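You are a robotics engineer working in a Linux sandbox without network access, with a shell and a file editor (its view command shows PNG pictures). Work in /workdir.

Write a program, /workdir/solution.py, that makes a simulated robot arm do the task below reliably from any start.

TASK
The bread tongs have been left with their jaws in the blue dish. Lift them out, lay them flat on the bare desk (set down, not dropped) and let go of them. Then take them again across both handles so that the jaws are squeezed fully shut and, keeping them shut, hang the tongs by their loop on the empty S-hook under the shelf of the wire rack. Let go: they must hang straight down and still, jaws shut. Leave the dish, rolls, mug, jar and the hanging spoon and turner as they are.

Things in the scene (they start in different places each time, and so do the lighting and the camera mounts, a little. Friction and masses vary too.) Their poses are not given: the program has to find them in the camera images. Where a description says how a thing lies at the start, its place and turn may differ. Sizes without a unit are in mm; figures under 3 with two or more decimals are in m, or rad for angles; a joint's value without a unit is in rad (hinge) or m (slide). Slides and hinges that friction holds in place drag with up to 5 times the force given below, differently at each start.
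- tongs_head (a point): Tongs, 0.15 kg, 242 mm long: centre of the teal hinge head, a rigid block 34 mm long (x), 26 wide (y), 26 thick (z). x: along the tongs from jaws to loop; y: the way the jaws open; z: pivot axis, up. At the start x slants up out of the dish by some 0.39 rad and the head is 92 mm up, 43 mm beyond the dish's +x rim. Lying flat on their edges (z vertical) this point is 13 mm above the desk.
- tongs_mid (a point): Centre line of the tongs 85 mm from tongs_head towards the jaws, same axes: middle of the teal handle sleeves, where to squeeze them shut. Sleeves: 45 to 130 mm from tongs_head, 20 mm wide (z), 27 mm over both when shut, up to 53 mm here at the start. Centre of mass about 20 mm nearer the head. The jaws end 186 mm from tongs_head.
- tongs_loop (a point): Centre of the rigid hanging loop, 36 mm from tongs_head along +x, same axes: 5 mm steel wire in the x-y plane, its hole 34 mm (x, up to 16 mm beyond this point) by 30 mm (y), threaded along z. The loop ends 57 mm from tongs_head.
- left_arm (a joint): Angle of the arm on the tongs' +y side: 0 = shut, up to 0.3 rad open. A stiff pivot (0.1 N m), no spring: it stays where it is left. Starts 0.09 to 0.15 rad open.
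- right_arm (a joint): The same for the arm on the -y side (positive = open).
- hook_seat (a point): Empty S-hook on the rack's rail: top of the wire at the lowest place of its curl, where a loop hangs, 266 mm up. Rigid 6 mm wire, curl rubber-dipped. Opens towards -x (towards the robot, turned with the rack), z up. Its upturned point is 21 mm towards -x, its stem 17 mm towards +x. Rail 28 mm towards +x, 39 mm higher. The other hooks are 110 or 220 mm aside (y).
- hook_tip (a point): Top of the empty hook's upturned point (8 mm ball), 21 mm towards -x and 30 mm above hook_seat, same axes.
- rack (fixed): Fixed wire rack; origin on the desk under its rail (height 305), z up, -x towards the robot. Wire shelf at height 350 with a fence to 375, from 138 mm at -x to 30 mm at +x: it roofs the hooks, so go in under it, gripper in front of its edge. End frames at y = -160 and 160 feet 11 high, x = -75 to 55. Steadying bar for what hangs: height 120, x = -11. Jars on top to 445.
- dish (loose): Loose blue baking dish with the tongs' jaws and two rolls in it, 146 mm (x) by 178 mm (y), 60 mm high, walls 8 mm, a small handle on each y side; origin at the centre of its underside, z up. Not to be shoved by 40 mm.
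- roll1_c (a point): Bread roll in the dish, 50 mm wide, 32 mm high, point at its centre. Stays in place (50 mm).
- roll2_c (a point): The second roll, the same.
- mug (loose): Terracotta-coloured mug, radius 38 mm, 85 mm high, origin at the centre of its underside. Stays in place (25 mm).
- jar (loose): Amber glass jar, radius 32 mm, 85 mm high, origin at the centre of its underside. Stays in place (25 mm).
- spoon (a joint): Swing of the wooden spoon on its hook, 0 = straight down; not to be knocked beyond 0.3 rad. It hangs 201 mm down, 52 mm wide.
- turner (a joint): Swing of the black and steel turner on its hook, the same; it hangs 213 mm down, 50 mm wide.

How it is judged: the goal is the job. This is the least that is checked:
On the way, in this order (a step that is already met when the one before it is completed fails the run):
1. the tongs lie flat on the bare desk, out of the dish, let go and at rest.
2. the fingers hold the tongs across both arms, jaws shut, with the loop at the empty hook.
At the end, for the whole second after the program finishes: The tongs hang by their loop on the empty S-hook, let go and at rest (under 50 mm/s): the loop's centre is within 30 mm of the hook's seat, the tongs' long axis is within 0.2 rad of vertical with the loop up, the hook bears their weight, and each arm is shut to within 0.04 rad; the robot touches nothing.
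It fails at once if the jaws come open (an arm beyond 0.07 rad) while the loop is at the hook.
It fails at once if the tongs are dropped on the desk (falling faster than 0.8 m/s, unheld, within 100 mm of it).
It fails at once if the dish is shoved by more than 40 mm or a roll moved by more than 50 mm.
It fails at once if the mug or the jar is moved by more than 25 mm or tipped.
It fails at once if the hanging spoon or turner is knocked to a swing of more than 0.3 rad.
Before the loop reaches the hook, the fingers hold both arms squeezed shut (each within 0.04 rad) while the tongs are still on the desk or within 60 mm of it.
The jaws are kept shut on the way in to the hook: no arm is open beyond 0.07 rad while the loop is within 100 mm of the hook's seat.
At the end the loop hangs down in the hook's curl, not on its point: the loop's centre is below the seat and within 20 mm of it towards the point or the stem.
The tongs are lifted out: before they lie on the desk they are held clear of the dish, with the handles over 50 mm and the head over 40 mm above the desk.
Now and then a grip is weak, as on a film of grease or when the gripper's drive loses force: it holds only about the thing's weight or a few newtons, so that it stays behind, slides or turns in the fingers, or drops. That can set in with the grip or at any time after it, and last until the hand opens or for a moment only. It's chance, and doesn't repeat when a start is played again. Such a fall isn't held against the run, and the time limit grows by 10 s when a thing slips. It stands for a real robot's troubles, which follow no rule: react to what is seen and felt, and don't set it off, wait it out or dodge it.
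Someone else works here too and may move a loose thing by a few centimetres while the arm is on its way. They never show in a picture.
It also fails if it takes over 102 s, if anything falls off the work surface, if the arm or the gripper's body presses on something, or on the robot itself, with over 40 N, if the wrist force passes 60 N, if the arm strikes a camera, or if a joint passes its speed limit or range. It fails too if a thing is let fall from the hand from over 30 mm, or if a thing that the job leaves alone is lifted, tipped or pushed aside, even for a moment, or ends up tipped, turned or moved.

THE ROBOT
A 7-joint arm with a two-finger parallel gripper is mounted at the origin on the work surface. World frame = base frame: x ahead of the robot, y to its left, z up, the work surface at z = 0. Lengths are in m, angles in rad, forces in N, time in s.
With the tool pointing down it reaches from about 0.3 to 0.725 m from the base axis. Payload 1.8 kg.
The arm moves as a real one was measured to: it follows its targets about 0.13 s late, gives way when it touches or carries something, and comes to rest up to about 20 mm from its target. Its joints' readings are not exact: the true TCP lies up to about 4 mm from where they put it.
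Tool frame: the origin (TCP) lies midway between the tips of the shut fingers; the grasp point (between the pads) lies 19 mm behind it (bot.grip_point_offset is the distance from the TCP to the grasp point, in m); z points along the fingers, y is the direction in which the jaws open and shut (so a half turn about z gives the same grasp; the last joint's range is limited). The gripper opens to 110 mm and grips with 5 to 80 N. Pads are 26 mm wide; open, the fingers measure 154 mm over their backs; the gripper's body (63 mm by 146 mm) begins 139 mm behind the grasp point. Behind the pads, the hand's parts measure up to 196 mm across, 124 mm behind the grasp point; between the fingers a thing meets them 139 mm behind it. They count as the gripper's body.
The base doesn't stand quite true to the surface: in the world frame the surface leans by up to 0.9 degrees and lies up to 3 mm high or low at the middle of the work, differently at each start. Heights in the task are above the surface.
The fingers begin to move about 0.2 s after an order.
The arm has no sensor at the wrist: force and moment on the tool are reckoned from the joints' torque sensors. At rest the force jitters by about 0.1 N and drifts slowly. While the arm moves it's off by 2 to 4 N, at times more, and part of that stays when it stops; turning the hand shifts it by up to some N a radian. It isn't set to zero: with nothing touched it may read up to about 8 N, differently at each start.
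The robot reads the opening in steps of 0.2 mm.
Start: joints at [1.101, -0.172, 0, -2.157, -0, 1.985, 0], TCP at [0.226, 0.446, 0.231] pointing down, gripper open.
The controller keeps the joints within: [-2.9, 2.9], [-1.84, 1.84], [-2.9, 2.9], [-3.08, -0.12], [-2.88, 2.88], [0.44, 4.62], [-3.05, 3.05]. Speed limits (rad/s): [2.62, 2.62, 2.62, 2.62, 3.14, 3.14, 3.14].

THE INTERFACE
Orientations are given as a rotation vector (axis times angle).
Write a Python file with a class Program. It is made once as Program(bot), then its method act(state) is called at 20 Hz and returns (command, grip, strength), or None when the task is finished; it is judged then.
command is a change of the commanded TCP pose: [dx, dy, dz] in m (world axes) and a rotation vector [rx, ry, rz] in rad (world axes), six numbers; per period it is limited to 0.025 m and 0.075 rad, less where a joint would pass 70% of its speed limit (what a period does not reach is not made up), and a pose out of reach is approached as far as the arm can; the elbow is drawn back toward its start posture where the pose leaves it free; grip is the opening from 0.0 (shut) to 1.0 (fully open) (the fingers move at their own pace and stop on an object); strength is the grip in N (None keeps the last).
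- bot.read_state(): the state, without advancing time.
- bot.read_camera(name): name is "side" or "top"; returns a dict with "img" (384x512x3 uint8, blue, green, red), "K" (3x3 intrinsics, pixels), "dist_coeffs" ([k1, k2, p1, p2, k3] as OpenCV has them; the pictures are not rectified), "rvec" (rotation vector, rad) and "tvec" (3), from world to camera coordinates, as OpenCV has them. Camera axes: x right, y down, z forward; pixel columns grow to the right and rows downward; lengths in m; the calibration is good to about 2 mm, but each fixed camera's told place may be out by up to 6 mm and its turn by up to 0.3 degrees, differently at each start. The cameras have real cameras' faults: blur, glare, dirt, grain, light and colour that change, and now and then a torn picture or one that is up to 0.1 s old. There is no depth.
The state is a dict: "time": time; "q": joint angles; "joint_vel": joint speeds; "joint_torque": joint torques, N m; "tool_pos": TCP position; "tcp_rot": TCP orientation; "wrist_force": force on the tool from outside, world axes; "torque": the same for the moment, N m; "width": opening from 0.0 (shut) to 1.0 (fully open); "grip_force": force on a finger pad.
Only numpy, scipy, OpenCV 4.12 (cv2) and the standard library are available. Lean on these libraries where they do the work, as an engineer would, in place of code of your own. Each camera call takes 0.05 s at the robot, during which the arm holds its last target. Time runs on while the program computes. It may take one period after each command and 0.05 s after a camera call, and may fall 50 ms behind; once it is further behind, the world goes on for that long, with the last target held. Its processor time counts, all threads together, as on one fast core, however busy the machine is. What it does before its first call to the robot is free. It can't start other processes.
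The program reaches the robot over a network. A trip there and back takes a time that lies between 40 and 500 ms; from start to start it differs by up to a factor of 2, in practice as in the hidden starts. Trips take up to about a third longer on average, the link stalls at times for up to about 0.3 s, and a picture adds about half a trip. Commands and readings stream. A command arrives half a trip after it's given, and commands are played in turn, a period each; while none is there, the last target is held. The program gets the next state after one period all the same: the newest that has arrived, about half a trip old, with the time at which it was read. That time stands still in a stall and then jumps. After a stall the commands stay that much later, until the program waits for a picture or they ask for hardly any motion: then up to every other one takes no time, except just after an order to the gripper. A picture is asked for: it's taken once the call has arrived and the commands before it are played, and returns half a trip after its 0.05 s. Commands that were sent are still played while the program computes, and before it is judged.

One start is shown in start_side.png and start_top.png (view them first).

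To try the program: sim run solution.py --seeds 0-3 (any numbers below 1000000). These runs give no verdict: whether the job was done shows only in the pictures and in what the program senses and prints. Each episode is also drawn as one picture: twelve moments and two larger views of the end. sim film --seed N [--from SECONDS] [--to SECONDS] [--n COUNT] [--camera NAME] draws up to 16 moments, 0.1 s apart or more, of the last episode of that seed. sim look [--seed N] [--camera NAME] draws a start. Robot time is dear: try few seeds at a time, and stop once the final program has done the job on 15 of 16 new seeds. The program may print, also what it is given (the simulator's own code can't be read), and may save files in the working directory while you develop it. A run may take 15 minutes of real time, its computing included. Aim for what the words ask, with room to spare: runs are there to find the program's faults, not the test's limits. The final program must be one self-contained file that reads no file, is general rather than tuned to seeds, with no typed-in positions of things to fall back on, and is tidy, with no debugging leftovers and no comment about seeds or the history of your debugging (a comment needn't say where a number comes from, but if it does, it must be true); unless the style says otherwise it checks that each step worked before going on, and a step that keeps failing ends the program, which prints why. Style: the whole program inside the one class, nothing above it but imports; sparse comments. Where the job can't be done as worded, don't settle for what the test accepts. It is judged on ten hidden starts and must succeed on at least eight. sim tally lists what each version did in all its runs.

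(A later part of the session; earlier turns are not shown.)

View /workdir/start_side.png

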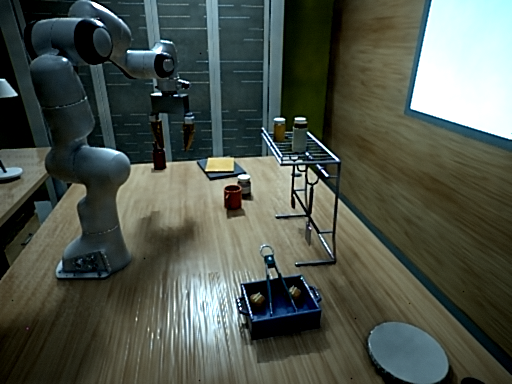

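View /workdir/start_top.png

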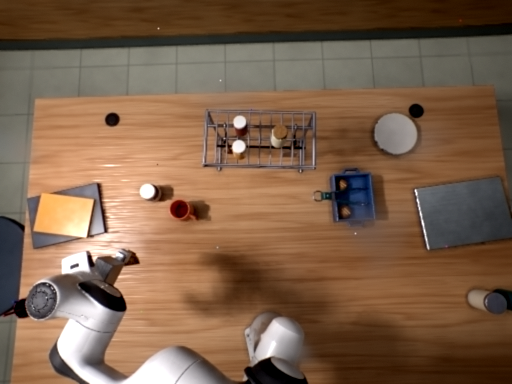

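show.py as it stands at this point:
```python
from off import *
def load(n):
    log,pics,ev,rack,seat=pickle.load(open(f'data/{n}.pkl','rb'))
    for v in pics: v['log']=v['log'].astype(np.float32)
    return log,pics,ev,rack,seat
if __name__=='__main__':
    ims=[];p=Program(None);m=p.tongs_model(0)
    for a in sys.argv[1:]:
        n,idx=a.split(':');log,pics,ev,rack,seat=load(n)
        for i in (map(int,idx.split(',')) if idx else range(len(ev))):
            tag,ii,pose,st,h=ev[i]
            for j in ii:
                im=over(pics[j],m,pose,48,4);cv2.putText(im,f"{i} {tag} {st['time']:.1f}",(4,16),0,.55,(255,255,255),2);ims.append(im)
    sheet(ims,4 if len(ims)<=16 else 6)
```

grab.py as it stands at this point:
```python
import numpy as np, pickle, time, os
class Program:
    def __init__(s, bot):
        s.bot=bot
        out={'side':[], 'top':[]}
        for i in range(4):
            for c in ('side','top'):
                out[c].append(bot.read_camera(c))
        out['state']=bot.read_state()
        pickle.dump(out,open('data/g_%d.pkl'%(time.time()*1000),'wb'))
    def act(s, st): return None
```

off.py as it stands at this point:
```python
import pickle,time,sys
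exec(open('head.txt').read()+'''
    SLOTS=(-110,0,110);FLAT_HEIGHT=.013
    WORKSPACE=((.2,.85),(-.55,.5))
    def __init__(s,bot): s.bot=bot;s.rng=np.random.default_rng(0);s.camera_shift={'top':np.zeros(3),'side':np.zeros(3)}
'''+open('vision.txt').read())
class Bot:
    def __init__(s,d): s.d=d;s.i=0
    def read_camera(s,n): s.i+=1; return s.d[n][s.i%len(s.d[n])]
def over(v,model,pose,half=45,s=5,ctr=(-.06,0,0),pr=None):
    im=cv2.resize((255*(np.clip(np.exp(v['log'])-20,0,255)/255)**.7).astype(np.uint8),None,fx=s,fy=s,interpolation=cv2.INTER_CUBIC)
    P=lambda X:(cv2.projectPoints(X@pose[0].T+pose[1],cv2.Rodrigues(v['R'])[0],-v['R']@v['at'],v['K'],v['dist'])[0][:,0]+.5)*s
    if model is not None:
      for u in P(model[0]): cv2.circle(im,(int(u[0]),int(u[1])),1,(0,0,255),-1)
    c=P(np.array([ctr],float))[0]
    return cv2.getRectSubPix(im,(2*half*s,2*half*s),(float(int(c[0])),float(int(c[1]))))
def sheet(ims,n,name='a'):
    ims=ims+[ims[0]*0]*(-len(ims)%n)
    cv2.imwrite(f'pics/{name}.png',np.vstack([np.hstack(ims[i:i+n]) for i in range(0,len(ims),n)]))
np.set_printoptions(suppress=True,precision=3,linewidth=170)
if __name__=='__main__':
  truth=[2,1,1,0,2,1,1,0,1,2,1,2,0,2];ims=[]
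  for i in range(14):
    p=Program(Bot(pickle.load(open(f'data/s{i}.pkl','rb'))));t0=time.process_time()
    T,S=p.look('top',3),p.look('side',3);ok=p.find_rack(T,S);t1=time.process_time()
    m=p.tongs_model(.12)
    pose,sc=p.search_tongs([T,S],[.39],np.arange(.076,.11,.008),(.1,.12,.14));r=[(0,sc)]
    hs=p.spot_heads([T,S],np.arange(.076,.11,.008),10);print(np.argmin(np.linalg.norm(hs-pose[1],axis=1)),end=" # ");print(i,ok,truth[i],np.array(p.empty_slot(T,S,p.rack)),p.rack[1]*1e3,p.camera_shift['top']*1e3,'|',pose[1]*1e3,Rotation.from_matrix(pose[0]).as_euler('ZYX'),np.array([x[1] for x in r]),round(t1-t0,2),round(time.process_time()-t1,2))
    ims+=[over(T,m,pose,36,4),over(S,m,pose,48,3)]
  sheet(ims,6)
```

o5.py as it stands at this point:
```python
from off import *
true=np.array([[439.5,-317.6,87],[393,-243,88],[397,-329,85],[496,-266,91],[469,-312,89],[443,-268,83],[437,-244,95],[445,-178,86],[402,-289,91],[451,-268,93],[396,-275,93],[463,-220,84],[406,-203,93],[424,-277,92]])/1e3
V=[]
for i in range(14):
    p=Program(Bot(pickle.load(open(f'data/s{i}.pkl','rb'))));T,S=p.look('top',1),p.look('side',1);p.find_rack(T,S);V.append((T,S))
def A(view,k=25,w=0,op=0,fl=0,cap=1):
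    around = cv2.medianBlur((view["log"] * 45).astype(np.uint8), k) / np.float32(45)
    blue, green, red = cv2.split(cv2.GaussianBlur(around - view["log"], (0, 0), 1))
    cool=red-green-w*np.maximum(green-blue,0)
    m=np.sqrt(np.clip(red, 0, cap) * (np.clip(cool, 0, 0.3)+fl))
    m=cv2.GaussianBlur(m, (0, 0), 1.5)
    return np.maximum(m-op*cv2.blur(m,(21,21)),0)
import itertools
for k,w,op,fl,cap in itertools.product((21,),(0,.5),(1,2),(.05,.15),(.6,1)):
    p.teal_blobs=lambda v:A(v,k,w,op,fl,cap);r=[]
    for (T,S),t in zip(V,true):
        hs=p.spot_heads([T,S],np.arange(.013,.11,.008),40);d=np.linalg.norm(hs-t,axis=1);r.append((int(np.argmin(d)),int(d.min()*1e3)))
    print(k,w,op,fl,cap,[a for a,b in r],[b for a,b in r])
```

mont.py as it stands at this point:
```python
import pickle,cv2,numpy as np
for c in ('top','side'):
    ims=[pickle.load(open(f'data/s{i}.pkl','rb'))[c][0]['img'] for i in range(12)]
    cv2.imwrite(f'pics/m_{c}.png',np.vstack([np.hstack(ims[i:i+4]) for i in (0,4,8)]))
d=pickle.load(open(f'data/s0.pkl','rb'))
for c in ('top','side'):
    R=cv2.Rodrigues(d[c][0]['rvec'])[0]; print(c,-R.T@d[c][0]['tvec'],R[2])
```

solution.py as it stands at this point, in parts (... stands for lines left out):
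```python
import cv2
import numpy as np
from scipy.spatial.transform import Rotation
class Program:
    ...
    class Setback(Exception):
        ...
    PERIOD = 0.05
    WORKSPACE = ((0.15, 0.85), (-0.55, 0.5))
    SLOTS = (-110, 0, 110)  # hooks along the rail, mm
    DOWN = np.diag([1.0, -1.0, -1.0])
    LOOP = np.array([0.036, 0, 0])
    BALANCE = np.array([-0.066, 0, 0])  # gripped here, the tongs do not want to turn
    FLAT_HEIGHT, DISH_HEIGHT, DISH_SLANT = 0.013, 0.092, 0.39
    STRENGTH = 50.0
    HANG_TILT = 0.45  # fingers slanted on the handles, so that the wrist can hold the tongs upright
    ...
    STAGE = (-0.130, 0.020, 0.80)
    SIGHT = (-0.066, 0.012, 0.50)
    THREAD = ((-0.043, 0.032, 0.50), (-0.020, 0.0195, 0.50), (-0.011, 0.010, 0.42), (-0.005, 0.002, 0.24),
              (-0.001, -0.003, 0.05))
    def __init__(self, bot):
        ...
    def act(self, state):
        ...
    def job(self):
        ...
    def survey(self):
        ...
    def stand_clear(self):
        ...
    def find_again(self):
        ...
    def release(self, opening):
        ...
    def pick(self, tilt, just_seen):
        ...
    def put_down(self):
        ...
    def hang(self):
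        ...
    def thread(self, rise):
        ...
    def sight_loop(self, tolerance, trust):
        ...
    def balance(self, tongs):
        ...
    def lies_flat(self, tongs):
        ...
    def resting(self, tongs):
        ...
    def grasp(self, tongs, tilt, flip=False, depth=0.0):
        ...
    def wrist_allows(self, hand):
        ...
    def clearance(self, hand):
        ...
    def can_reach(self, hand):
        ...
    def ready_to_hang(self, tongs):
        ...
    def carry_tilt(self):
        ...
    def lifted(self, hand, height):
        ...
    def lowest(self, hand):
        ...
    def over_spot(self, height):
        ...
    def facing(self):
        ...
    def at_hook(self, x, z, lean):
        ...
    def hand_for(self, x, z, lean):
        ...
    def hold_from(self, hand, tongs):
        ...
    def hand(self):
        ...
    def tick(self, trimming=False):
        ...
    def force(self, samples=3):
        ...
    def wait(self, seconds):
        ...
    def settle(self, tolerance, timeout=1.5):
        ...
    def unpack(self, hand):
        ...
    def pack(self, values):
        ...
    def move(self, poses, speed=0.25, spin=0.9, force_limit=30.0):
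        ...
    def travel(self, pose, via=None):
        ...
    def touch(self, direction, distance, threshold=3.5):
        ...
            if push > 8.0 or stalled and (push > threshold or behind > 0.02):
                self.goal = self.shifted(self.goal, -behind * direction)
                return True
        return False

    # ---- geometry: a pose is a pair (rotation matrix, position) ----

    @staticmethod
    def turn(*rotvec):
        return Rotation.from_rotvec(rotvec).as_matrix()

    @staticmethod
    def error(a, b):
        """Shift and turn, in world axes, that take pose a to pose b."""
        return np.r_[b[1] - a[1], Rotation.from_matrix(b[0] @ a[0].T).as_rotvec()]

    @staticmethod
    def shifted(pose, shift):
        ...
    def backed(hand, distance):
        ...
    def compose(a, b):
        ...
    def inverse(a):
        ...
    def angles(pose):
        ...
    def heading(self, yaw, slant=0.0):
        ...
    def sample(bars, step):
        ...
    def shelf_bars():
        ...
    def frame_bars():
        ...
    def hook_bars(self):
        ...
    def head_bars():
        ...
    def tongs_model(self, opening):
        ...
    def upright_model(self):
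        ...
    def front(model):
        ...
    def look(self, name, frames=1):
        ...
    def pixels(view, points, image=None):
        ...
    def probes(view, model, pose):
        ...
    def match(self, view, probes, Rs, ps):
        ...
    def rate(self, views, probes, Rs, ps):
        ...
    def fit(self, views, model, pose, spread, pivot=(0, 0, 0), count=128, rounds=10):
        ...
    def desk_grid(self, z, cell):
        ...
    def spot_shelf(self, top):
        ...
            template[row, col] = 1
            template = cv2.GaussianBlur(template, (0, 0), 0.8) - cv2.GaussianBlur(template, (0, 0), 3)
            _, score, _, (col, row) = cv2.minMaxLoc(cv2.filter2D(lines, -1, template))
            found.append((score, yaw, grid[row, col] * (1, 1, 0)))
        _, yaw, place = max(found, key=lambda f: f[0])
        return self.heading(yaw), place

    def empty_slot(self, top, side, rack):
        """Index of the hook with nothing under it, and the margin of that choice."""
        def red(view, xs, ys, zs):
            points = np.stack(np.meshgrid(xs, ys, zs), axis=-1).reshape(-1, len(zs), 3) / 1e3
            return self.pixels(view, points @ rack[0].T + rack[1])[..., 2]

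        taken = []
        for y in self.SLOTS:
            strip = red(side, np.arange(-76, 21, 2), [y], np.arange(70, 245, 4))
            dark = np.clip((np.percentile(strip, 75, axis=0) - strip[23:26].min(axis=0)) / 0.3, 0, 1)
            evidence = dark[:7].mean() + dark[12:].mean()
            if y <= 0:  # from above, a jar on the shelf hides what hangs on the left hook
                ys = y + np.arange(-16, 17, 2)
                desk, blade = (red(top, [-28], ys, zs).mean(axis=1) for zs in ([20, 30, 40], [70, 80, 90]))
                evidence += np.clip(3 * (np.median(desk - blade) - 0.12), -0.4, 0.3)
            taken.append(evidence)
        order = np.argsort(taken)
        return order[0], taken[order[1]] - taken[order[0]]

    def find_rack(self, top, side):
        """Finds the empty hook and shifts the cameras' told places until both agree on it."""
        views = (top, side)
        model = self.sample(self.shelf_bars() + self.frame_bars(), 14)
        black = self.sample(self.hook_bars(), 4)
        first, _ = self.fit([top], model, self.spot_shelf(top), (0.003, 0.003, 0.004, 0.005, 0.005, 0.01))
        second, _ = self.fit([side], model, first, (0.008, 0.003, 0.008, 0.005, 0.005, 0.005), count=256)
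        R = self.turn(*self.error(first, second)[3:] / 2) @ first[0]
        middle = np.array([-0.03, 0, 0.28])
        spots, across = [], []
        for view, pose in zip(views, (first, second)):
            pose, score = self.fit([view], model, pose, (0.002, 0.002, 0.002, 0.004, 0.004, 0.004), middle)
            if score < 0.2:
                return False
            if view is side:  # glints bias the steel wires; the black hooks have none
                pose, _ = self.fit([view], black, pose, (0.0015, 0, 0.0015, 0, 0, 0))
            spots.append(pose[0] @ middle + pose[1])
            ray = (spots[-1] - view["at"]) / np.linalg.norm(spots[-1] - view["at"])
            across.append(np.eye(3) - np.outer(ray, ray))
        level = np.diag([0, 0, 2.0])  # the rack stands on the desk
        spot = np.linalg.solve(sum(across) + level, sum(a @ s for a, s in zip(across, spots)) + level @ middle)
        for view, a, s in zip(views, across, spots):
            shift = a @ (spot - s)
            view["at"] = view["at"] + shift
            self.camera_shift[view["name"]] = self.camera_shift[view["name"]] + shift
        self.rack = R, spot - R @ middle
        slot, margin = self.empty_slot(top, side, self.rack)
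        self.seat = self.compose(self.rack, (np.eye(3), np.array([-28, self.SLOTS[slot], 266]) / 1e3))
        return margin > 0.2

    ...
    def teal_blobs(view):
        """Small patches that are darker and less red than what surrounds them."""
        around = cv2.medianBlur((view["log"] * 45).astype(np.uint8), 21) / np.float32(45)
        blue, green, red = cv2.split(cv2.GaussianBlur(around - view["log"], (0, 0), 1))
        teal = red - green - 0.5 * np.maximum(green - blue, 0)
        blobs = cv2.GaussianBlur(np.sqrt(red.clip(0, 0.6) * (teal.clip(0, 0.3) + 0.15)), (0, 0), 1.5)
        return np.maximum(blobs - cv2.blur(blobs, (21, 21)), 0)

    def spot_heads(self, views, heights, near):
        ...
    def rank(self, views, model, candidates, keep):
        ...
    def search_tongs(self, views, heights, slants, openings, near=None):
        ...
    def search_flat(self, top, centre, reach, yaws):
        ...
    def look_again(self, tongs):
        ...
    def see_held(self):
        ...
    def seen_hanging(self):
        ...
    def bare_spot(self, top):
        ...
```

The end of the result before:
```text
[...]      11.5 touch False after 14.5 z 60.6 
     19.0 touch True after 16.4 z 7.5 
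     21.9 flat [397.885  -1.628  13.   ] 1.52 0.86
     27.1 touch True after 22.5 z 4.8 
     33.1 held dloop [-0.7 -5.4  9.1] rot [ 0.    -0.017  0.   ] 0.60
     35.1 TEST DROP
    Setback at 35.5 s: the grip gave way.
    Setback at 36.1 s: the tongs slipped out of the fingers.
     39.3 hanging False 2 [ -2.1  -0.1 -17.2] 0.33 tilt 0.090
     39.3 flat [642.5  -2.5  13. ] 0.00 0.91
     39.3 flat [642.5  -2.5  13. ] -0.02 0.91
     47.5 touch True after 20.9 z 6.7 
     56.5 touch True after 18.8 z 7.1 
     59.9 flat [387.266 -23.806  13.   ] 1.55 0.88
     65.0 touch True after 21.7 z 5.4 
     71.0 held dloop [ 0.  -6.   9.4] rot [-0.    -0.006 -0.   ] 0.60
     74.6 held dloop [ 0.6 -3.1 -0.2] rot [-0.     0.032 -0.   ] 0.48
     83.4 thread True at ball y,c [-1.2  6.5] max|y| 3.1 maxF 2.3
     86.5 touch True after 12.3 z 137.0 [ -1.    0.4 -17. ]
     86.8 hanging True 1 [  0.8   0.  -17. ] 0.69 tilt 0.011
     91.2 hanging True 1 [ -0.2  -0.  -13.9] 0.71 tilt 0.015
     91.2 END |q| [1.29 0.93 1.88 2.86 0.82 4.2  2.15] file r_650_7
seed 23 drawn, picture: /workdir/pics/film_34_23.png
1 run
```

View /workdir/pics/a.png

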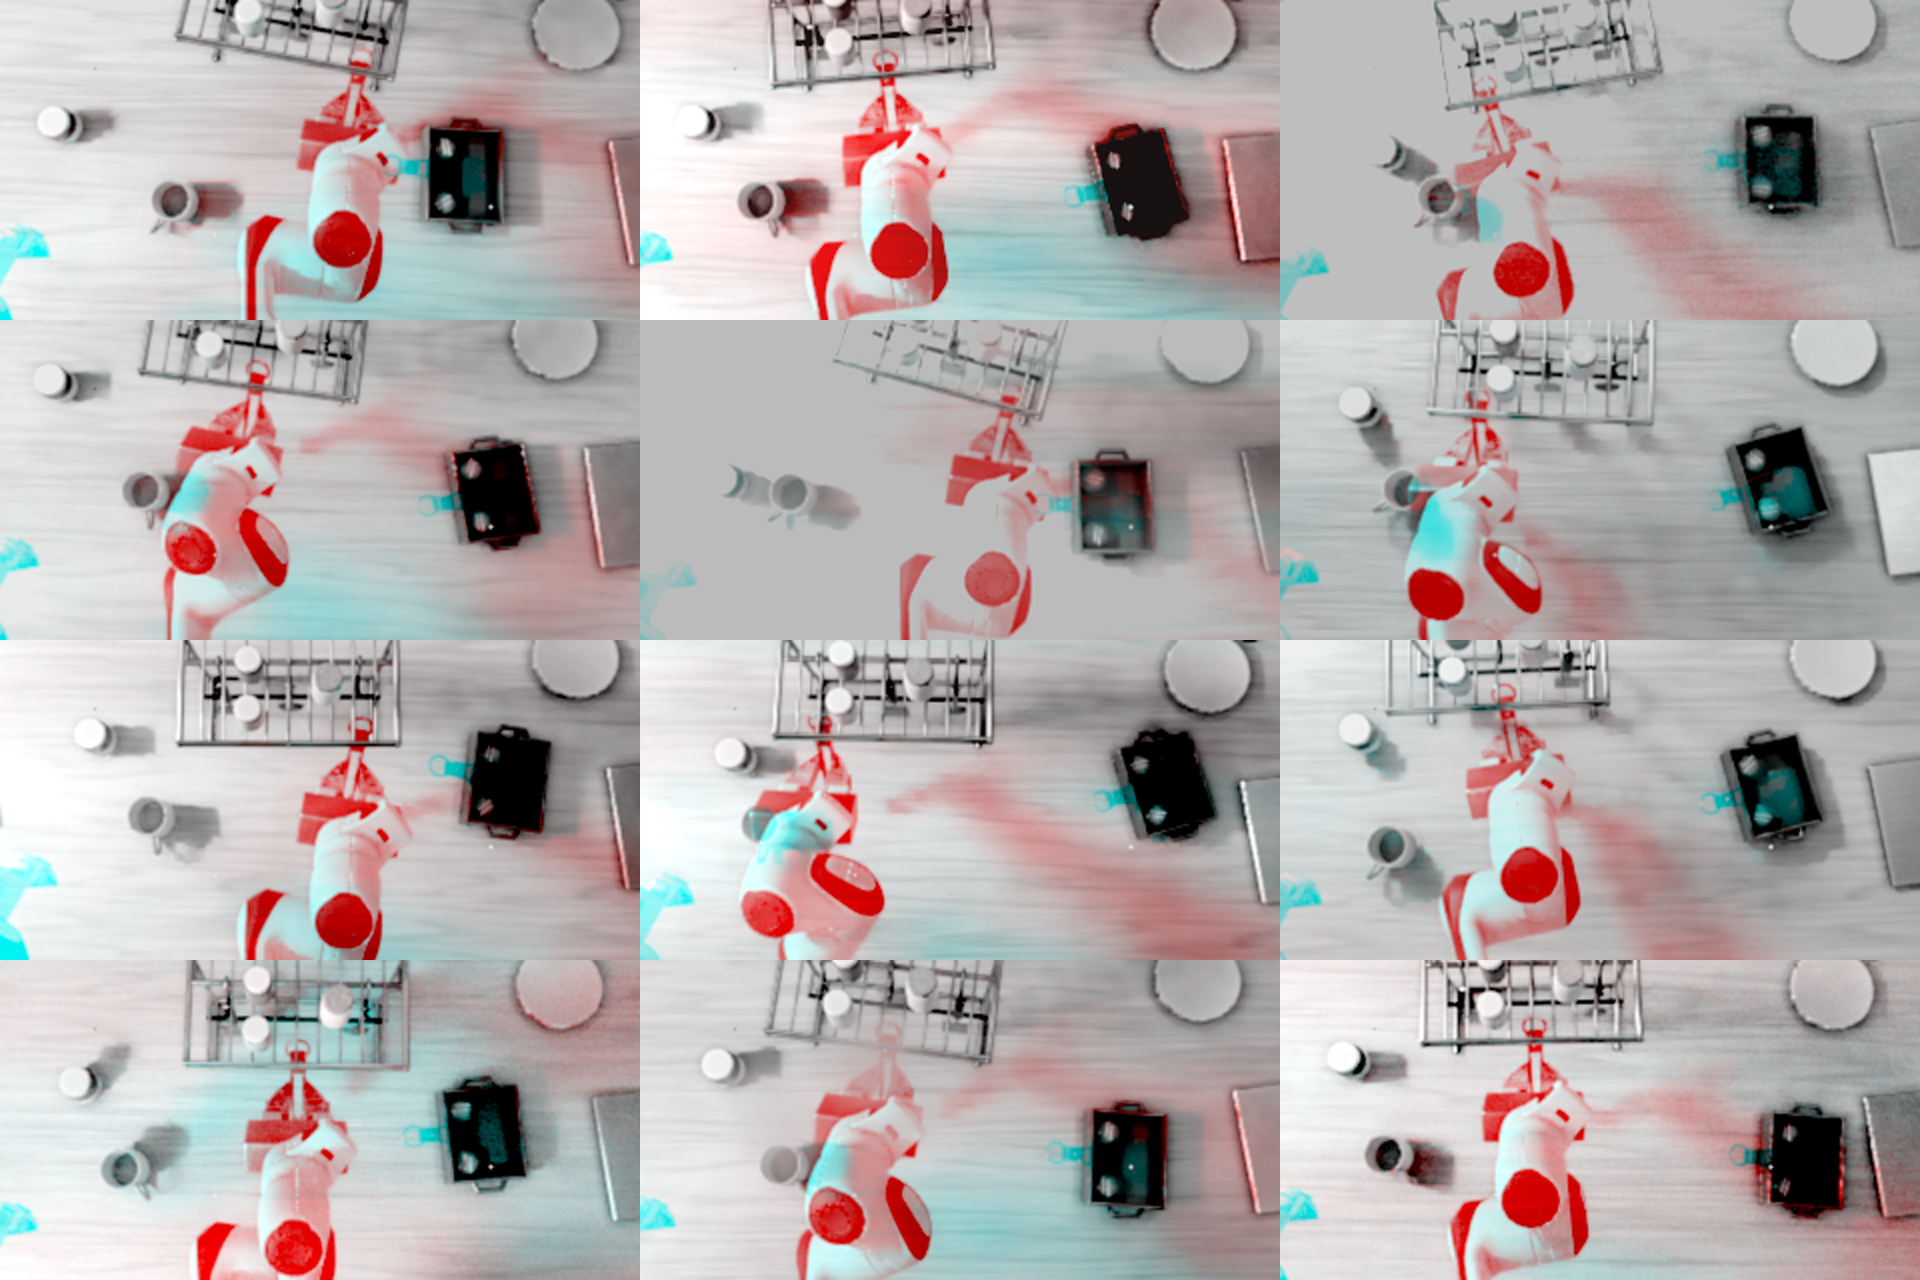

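```bash
cd /workdir; cat > o13.py <<'E'
from show import *
import glob
p=Program(None);ims=[]
for f in sorted(glob.glob('data/r_*.pkl')):
    n=f[5:-4];log,pics,ev,rack,seat=load(n);T,S=pics[0],pics[1]
    g=p.desk_grid(.08,.003);c=p.pixels(T,g);r=cv2.GaussianBlur(c[...,2]-c[...,1],(0,0),7)*(g[...,0]>.33)*(g[...,1]>0);i=np.unravel_index(r.argmax(),r.shape)
    def red(view, xs, ys, zs):
            points = np.stack(np.meshgrid(xs, ys, zs), axis=-1).reshape(-1, len(zs), 3) / 1e3
            return p.pixels(view, points @ rack[0].T + rack[1])[..., 2]
    o=[];o2=[];o3=[]
    for y in p.SLOTS:
        strip = red(S, np.arange(-76, 21, 2), [y], np.arange(70, 245, 4))
        h = np.clip((np.percentile(strip, 75, axis=0) - strip[23:26].min(axis=0))/.3,0,1)
        o.append(h[12:].mean());o2.append(h[:7].mean());ys = y + np.arange(-16, 17, 2)
        desk, blade = (red(T, [-28], ys, zs).mean(axis=1) for zs in ([20, 30,40], [70,80, 90]));o3.append(np.median(desk-blade))
    print(n,'mug',g[i][:2],'rack',rack[1][:2],'rel to left hook',(rack[0].T@(g[i]-rack[1])-(-.028,.11,0))[:2],p.empty_slot(T,S,rack)[0],np.round(o,2),np.round(o2,2),np.round(o3[:2],2))
    if n=='r_671_97': ims=[over(T,None,rack,70,6,(-.03,0,.25)),over(S,None,rack,70,6,(-.03,0,.2))]
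sheet(ims,2)
E
python3 o13.py; sim film --seed 23 --from 34.5 --to 52 --n 12
```

View /workdir/pics/a.png

```text
r_601_71 mug [0.398 0.299] rack [0.632 0.035] rel to left hook [-0.2    0.156] 0 [0.33 1.   1.  ] [0.36 0.95 1.  ] [-0.11  0.18]
r_618_145 mug [0.35  0.278] rack [0.655 0.041] rel to left hook [-0.25  0.16] 2 [1.  1.  0.2] [1.   0.77 0.06] [1.03 0.61]
r_623_170 mug [0.434 0.32 ] rack [0.649 0.059] rel to left hook [-0.195  0.143] 2 [1.   1.   0.25] [1.   0.86 0.19] [-0.    0.24]
r_626_0 mug [0.365 0.317] rack [ 0.652 -0.001] rel to left hook [-0.263  0.204] 1 [1.   0.36 1.  ] [0.77 0.17 1.  ] [0.28 0.02]
r_627_169 mug [0.407 0.269] rack [0.668 0.064] rel to left hook [-0.199  0.133] 2 [0.99 1.   0.25] [1.   1.   0.01] [ 0.34 -0.  ]
r_628_208 mug [0.413 0.347] rack [0.653 0.096] rel to left hook [-0.216  0.138] 2 [1.   1.   0.15] [0.99 0.73 0.13] [0.35 0.51]
r_629_16 mug [0.443 0.296] rack [ 0.659 -0.026] rel to left hook [-0.23   0.177] 1 [1.   0.51 1.  ] [1.   0.49 1.  ] [0.25 0.16]
r_634_112 mug [0.428 0.296] rack [ 0.695 -0.016] rel to left hook [-0.315  0.114] 0 [0.56 1.   0.99] [0.   0.92 0.49] [0.1  0.18]
r_642_69 mug [0.368 0.266] rack [0.671 0.066] rel to left hook [-0.299  0.048] 1 [1.   0.59 1.  ] [1.   0.38 1.  ] [0.48 0.01]
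r_650_7 mug [0.407 0.257] rack [0.686 0.113] rel to left hook [-0.257  0.02 ] 0 [0.37 0.99 0.98] [0.72 0.9  1.  ] [0.01 0.44]
r_651_77 mug [0.392 0.368] rack [0.681 0.081] rel to left hook [-0.248  0.19 ] 1 [1.   0.89 1.  ] [0.87 0.18 1.  ] [0.3  0.05]
r_658_83 mug [0.377 0.248] rack [0.706 0.021] rel to left hook [-0.333  0.061] 0 [0.84 1.   0.99] [0.67 0.9  1.  ] [-0.08  0.22]
r_659_62 mug [0.407 0.281] rack [0.685 0.06 ] rel to left hook [-0.272  0.082] 1 [1.   0.52 1.  ] [0.98 0.36 1.  ] [0.28 0.04]
r_659_90 mug [0.377 0.323] rack [0.685 0.092] rel to left hook [-0.253  0.154] 1 [1.   0.69 1.  ] [1.   0.75 1.  ] [0.25 0.13]
r_664_124 mug [0.371 0.344] rack [0.692 0.129] rel to left hook [-0.286  0.117] 1 [0.99 0.81 1.  ] [1.   0.24 0.79] [ 0.58 -0.09]
r_671_97 mug [0.395 0.311] rack [0.693 0.013] rel to left hook [-0.263  0.196] 0 [1.  0.9 1. ] [0.1  0.33 0.93] [-0.08 -0.02]
r_689_68 mug [0.359 0.254] rack [0.719 0.04 ] rel to left hook [-0.343  0.087] 0 [0.32 1.   0.99] [0.18 0.71 1.  ] [0.12 0.18]
picture: /workdir/pics/part_0_23.png
```

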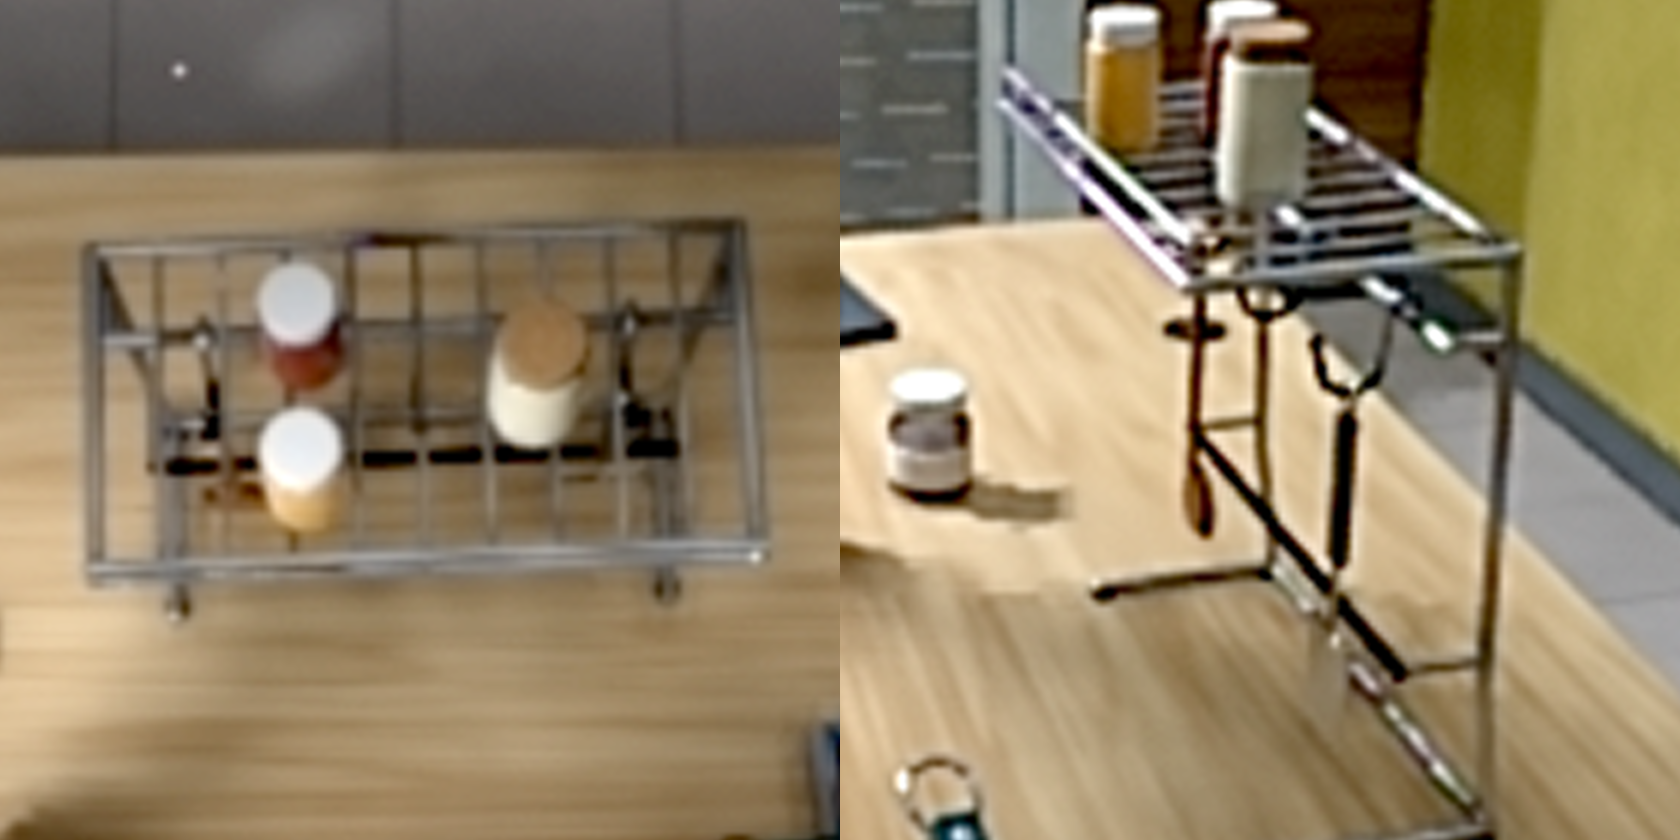

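```bash
cd /workdir; sed -i 's/range(4)/range(3)/' grab.py; sim run grab.py --seeds 100-123 | grep -c "ran"; cd data; i=14; for f in $(ls g_*.pkl | sort); do mv $f s$i.pkl; i=$((i+1)); done; cd ..
python3 - <<'E'
s=open('vision.txt').read()
a=s.index("    @staticmethod\n    def pixels");b=s.index("    @staticmethod\n    def probes")
s=s[:a]+'''    @staticmethod
    def project(view, points):
        X = (points - view["at"]).astype(np.float32) @ view["R"].T.astype(np.float32)
        x, y = X[..., 0] / X[..., 2], X[..., 1] / X[..., 2]
        (k1, k2, p1, p2, k3), K = view["dist"].tolist(), view["K"].tolist()
        r = x * x + y * y
        gain = 1 + r * (k1 + r * (k2 + r * k3)) + 2 * (p1 * y + p2 * x)
        return (x * gain + p2 * r) * K[0][0] + K[0][2], (y * gain + p1 * r) * K[1][1] + K[1][2]

    def pixels(self, view, points, image=None):
        """Picture values at an (n, m, 3) array of world points."""
        return cv2.remap(view["log"] if image is None else image, *self.project(view, points), cv2.INTER_LINEAR,
                         borderMode=cv2.BORDER_REPLICATE)

    @staticmethod
    def darkness(view, size):
        """How much darker each pixel is than its surroundings, per colour."""
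        return cv2.medianBlur((view["log"] * 45).astype(np.uint8), size) / np.float32(45) - view["log"]

'''+s[b:]
s=s.replace('''        around = cv2.medianBlur((view["log"] * 45).astype(np.uint8), 21) / np.float32(45)
        blue, green, red = cv2.split(cv2.GaussianBlur(around - view["log"], (0, 0), 1))''','''        blue, green, red = cv2.split(cv2.GaussianBlur(self.darkness(view, 21), (0, 0), 1))''').replace("    @staticmethod\n    def teal_blobs(view)","    def teal_blobs(self, view)")
a=s.index("    def empty_slot");b=s.index("    def find_rack")
s=s[:a]+'''    def silhouette(self, view, bars):
        """Coverage of the picture by bars given in the rack's axes."""
        height, width = view["log"].shape[:2]
        canvas = np.zeros((3 * height, 3 * width), np.uint8)
        corners = np.array(list(itertools.product((-1, 1), repeat=3)))
        for a, b, half in bars:
            points = np.r_[a + corners * half, b + corners * half] / 1e3 @ self.rack[0].T + self.rack[1]
            outline = np.round(3 * np.column_stack(self.project(view, points)) + 1).astype(np.int32)
            cv2.fillConvexPoly(canvas, cv2.convexHull(outline), 1)
        return cv2.GaussianBlur(cv2.resize(canvas.astype(np.float32), (width, height), interpolation=cv2.INTER_AREA),
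                                (0, 0), 0.6)

    def empty_slot(self, top, side):
        """Tries every arrangement of spoon and turner; returns the best one's empty hook and its margin."""
        spoon = ((250, 125, (3, 5, 0)), (120, 70, (3, 14, 0)), (108, 80, (4, 24, 0)))
        handle, blade = ((245, 160, (5, 7, 0)),), ((122, 55, (1, 24, 0)),)
        costs = np.zeros((3, 3))
        # From above, a jar on the shelf hides what hangs on the left hook, and the rail hides the handles.
        for view, slots, high in ((top, self.SLOTS[:2], 100), (side, self.SLOTS, 240)):
            window = self.silhouette(view, [((-28, y, 45), (-28, y, high), (14, 32, 0)) for y in slots]) > 0.5
            dark = self.darkness(view, 31)[window].clip(-0.3, 1)
            wires = self.silhouette(view, self.frame_bars() + self.hook_bars())[window]
            parts = [[self.silhouette(view, [((-28, y, z0), (-28, y, z1), half) for z0, z1, half in part])[window]
                      for part in (spoon, handle, blade)] for y in self.SLOTS]
            for i, j in itertools.permutations(range(3), 2):
                cover = [parts[i][0], parts[j][1] * (1 - parts[i][0]), parts[j][2] * (1 - parts[i][0])]
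                level = np.ones_like(wires)
                basis = np.column_stack(cover + [wires * (1 - sum(cover)).clip(0, 1), level, -level])
                costs[3 - i - j, i] += np.log(sum(nnls(basis, channel)[1] ** 2 for channel in dark.T))
        np.fill_diagonal(costs, np.inf)
        best = costs.min(axis=1)
        order = np.argsort(best)
        return order[0], best[order[1]] - best[order[0]]

'''+s[b:]
s=s.replace("self.empty_slot(top, side, self.rack)","self.empty_slot(top, side)").replace("margin > 0.2","margin > 0.03")
open('vision.txt','w').write(s)
open('head.txt','w').write('''import itertools

import cv2
import numpy as np
from scipy.optimize import nnls
from scipy.spatial.transform import Rotation


class Program:
''')
E
cat > o14.py <<'E'
from show import *
import glob
ims=[];lab=dict(zip(range(14),[2,1,1,0,2,1,1,0,1,2,1,2,0,2]))
items=[f'data/s{i}.pkl' for i in range(38)]+['r_671_97','r_629_16','r_650_7','r_689_68']
for k,f in enumerate(items):
    if f[0]=='d': p=Program(Bot(pickle.load(open(f,'rb'))));T,S=p.look('top',3),p.look('side',3)
    else: p=Program(None);T,S=load(f)[1][:2]
    ok=p.find_rack(T,S);t=time.process_time();e,mg=p.empty_slot(T,S);t=time.process_time()-t
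    pose,sc=p.search_tongs([T,S],.092+np.arange(-.016,.017,.008),[.39],(.1,.12,.14))
    print(k,ok,lab.get(k),e,'%.2f %.2f'%(mg,t),p.rack[1]*1e3,'%.2f'%p.angles(p.rack)[0],'|',pose[1]*1e3,'%.2f %.2f'%(p.angles(pose)[0],sc))
    if k>=14:
        im=over(S,(np.array([[-.028,p.SLOTS[e]/1e3,z] for z in(.25,.2,.15,.1)]),),p.rack,45,3,(-.03,0,.18));cv2.putText(im,str(k),(3,20),0,.7,(0,0,255),2);ims.append(im)
sheet(ims,7)
E
OMP_NUM_THREADS=1 python3 o14.py
```

View /workdir/pics/a.png

View /workdir/pics/part_0_23.png

```text
24
0 True 2 2 0.86 0.09 [655.536  41.325  -3.717] 0.11 | [ 440.138 -316.956   88.134] 1.62 0.39
1 True 1 1 0.33 0.09 [670.467  64.035  -0.083] -0.14 | [ 393.09  -242.854   87.405] 1.48 0.44
2 True 1 1 0.38 0.09 [680.788  81.25    0.569] 0.05 | [ 396.782 -328.473   84.631] 1.49 0.47
3 True 0 0 0.48 0.09 [631.223  37.474  -1.271] 0.02 | [ 496.73  -265.488   90.904] 1.44 0.44
4 True 2 2 0.79 0.09 [653.362  96.542   0.263] -0.01 | [ 469.218 -312.12    89.056] 1.82 0.36
5 True 1 1 0.18 0.09 [691.765 129.058   0.5  ] 0.03 | [ 442.799 -267.514   83.511] 1.79 0.44
6 True 1 1 0.30 0.10 [652.747  -4.185   0.555] -0.01 | [ 436.511 -242.466   95.623] 1.66 0.44
7 True 0 0 0.34 0.07 [706.713  21.421   1.537] -0.17 | [ 444.875 -177.621   87.04 ] 1.55 0.48
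8 True 1 1 0.29 0.09 [685.623  91.99   -2.303] 0.12 | [ 401.662 -288.546   91.694] 1.83 0.40
9 True 2 2 0.72 0.09 [671.321  62.685  -1.561] 0.15 | [ 451.203 -267.963   91.83 ] 1.53 0.43
10 True 1 1 0.29 0.09 [684.532  59.967   0.835] -0.10 | [ 396.321 -275.207   94.957] 1.75 0.45
11 True 2 2 0.48 0.07 [693.218  50.95   -1.321] -0.09 | [ 462.686 -219.561   87.2  ] 1.99 0.40
12 True 0 0 0.19 0.08 [695.942 -16.14    0.78 ] -0.29 | [ 407.006 -201.879   89.921] 1.55 0.38
13 True 2 2 0.64 0.09 [649.166  59.585   0.638] -0.04 | [ 423.851 -278.069   89.669] 1.87 0.39
14 True None 0 0.35 0.07 [655.393  47.878  -0.595] 0.14 | [ 374.919 -243.48    87.7  ] 1.68 0.43
15 True None 1 0.15 0.07 [688.899 118.911  -2.674] 0.14 | [ 470.033 -223.152   83.076] 1.51 0.46
16 True None 1 0.29 0.08 [660.532  50.23   -2.082] -0.08 | [ 399.093 -244.899   93.168] 1.97 0.36
17 True None 2 0.58 0.09 [624.981  76.018   0.956] 0.10 | [ 460.853 -284.099   83.275] 1.25 0.47
18 True None 1 0.15 0.08 [689.993 106.046  -1.233] 0.00 | [ 396.472 -281.382   89.173] 1.62 0.41
19 True None 2 0.62 0.08 [663.231  79.638  -1.009] 0.06 | [ 391.381 -307.806   97.687] 1.52 0.45
20 True None 1 0.26 0.09 [696.669   8.401   0.513] -0.02 | [ 389.255 -286.287   80.326] 1.34 0.40
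21 True None 0 0.23 0.10 [701.904  85.58   -1.848] 0.03 | [ 425.94  -244.014   87.955] 1.82 0.44
22 True None 2 0.59 0.09 [631.571  96.407   2.075] 0.06 | [ 441.584 -318.187   98.953] 1.63 0.42
23 True None 2 0.55 0.09 [699.593   2.246   3.109] -0.04 | [ 467.665 -284.071   87.878] 1.78 0.44
24 True None 1 0.33 0.08 [708.239  50.165   1.353] -0.01 | [ 452.247 -235.014   84.648] 1.97 0.40
25 True None 0 0.34 0.10 [710.96   37.585   1.676] 0.02 | [ 354.535 -280.952   95.347] 1.81 0.38
26 False None 2 0.02 0.10 [675.87   61.531  -3.605] -0.16 | [ 482.074 -252.141   91.984] 1.55 0.30
27 True None 0 0.41 0.10 [626.582  44.212  -0.438] 0.05 | [ 411.669 -349.5     87.788] 1.86 0.39
28 True None 1 0.10 0.09 [680.265 -19.288   1.382] -0.05 | [ 415.96  -256.874   95.284] 1.88 0.35
29 True None 0 0.38 0.09 [650.26   -2.43   -1.651] -0.01 | [ 482.652 -201.36    89.359] 1.66 0.43
30 True None 0 0.25 0.09 [620.205  76.792  -2.038] 0.12 | [ 441.083 -287.792   88.398] 1.75 0.27
31 True None 2 0.65 0.09 [713.998  69.679  -0.952] -0.04 | [ 405.579 -296.873   86.069] 1.85 0.40
32 True None 2 0.62 0.08 [671.796 113.549   0.473] -0.09 | [ 401.18  -327.566   86.532] 1.64 0.44
33 True None 0 0.28 0.09 [664.007 141.453   0.053] -0.00 | [ 459.449 -263.709   86.565] 1.89 0.38
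34 True None 0 0.34 0.09 [701.435  -0.816  -0.598] -0.09 | [ 426.095 -332.64    90.153] 1.62 0.43
35 True None 0 0.36 0.09 [661.858  -4.945   1.177] 0.03 | [ 442.928 -259.035   91.402] 1.78 0.34
36 True None 1 0.37 0.09 [698.381 -22.952  -2.727] 0.10 | [ 467.379 -349.16    94.255] 1.52 0.47
37 True None 2 0.53 0.09 [676.256 -52.609  -0.8  ] -0.20 | [712.774  79.885 104.035] 1.44 0.36
38 True None 1 0.31 0.07 [694.719  12.678  -0.484] 0.03 | [ 438.312 -205.761   94.397] 1.67 0.47
39 True None 1 0.30 0.09 [658.469 -25.631  -0.394] -0.14 | [ 446.34  -311.008   93.979] 1.69 0.41
40 True None 0 0.36 0.07 [685.825 113.426   0.159] -0.05 | [ 410.928 -264.232   90.248] 1.34 0.44
41 True None 0 0.42 0.07 [719.353  37.883  -2.841] -0.05 | [ 425.697 -278.105   92.075] 1.60 0.46
```

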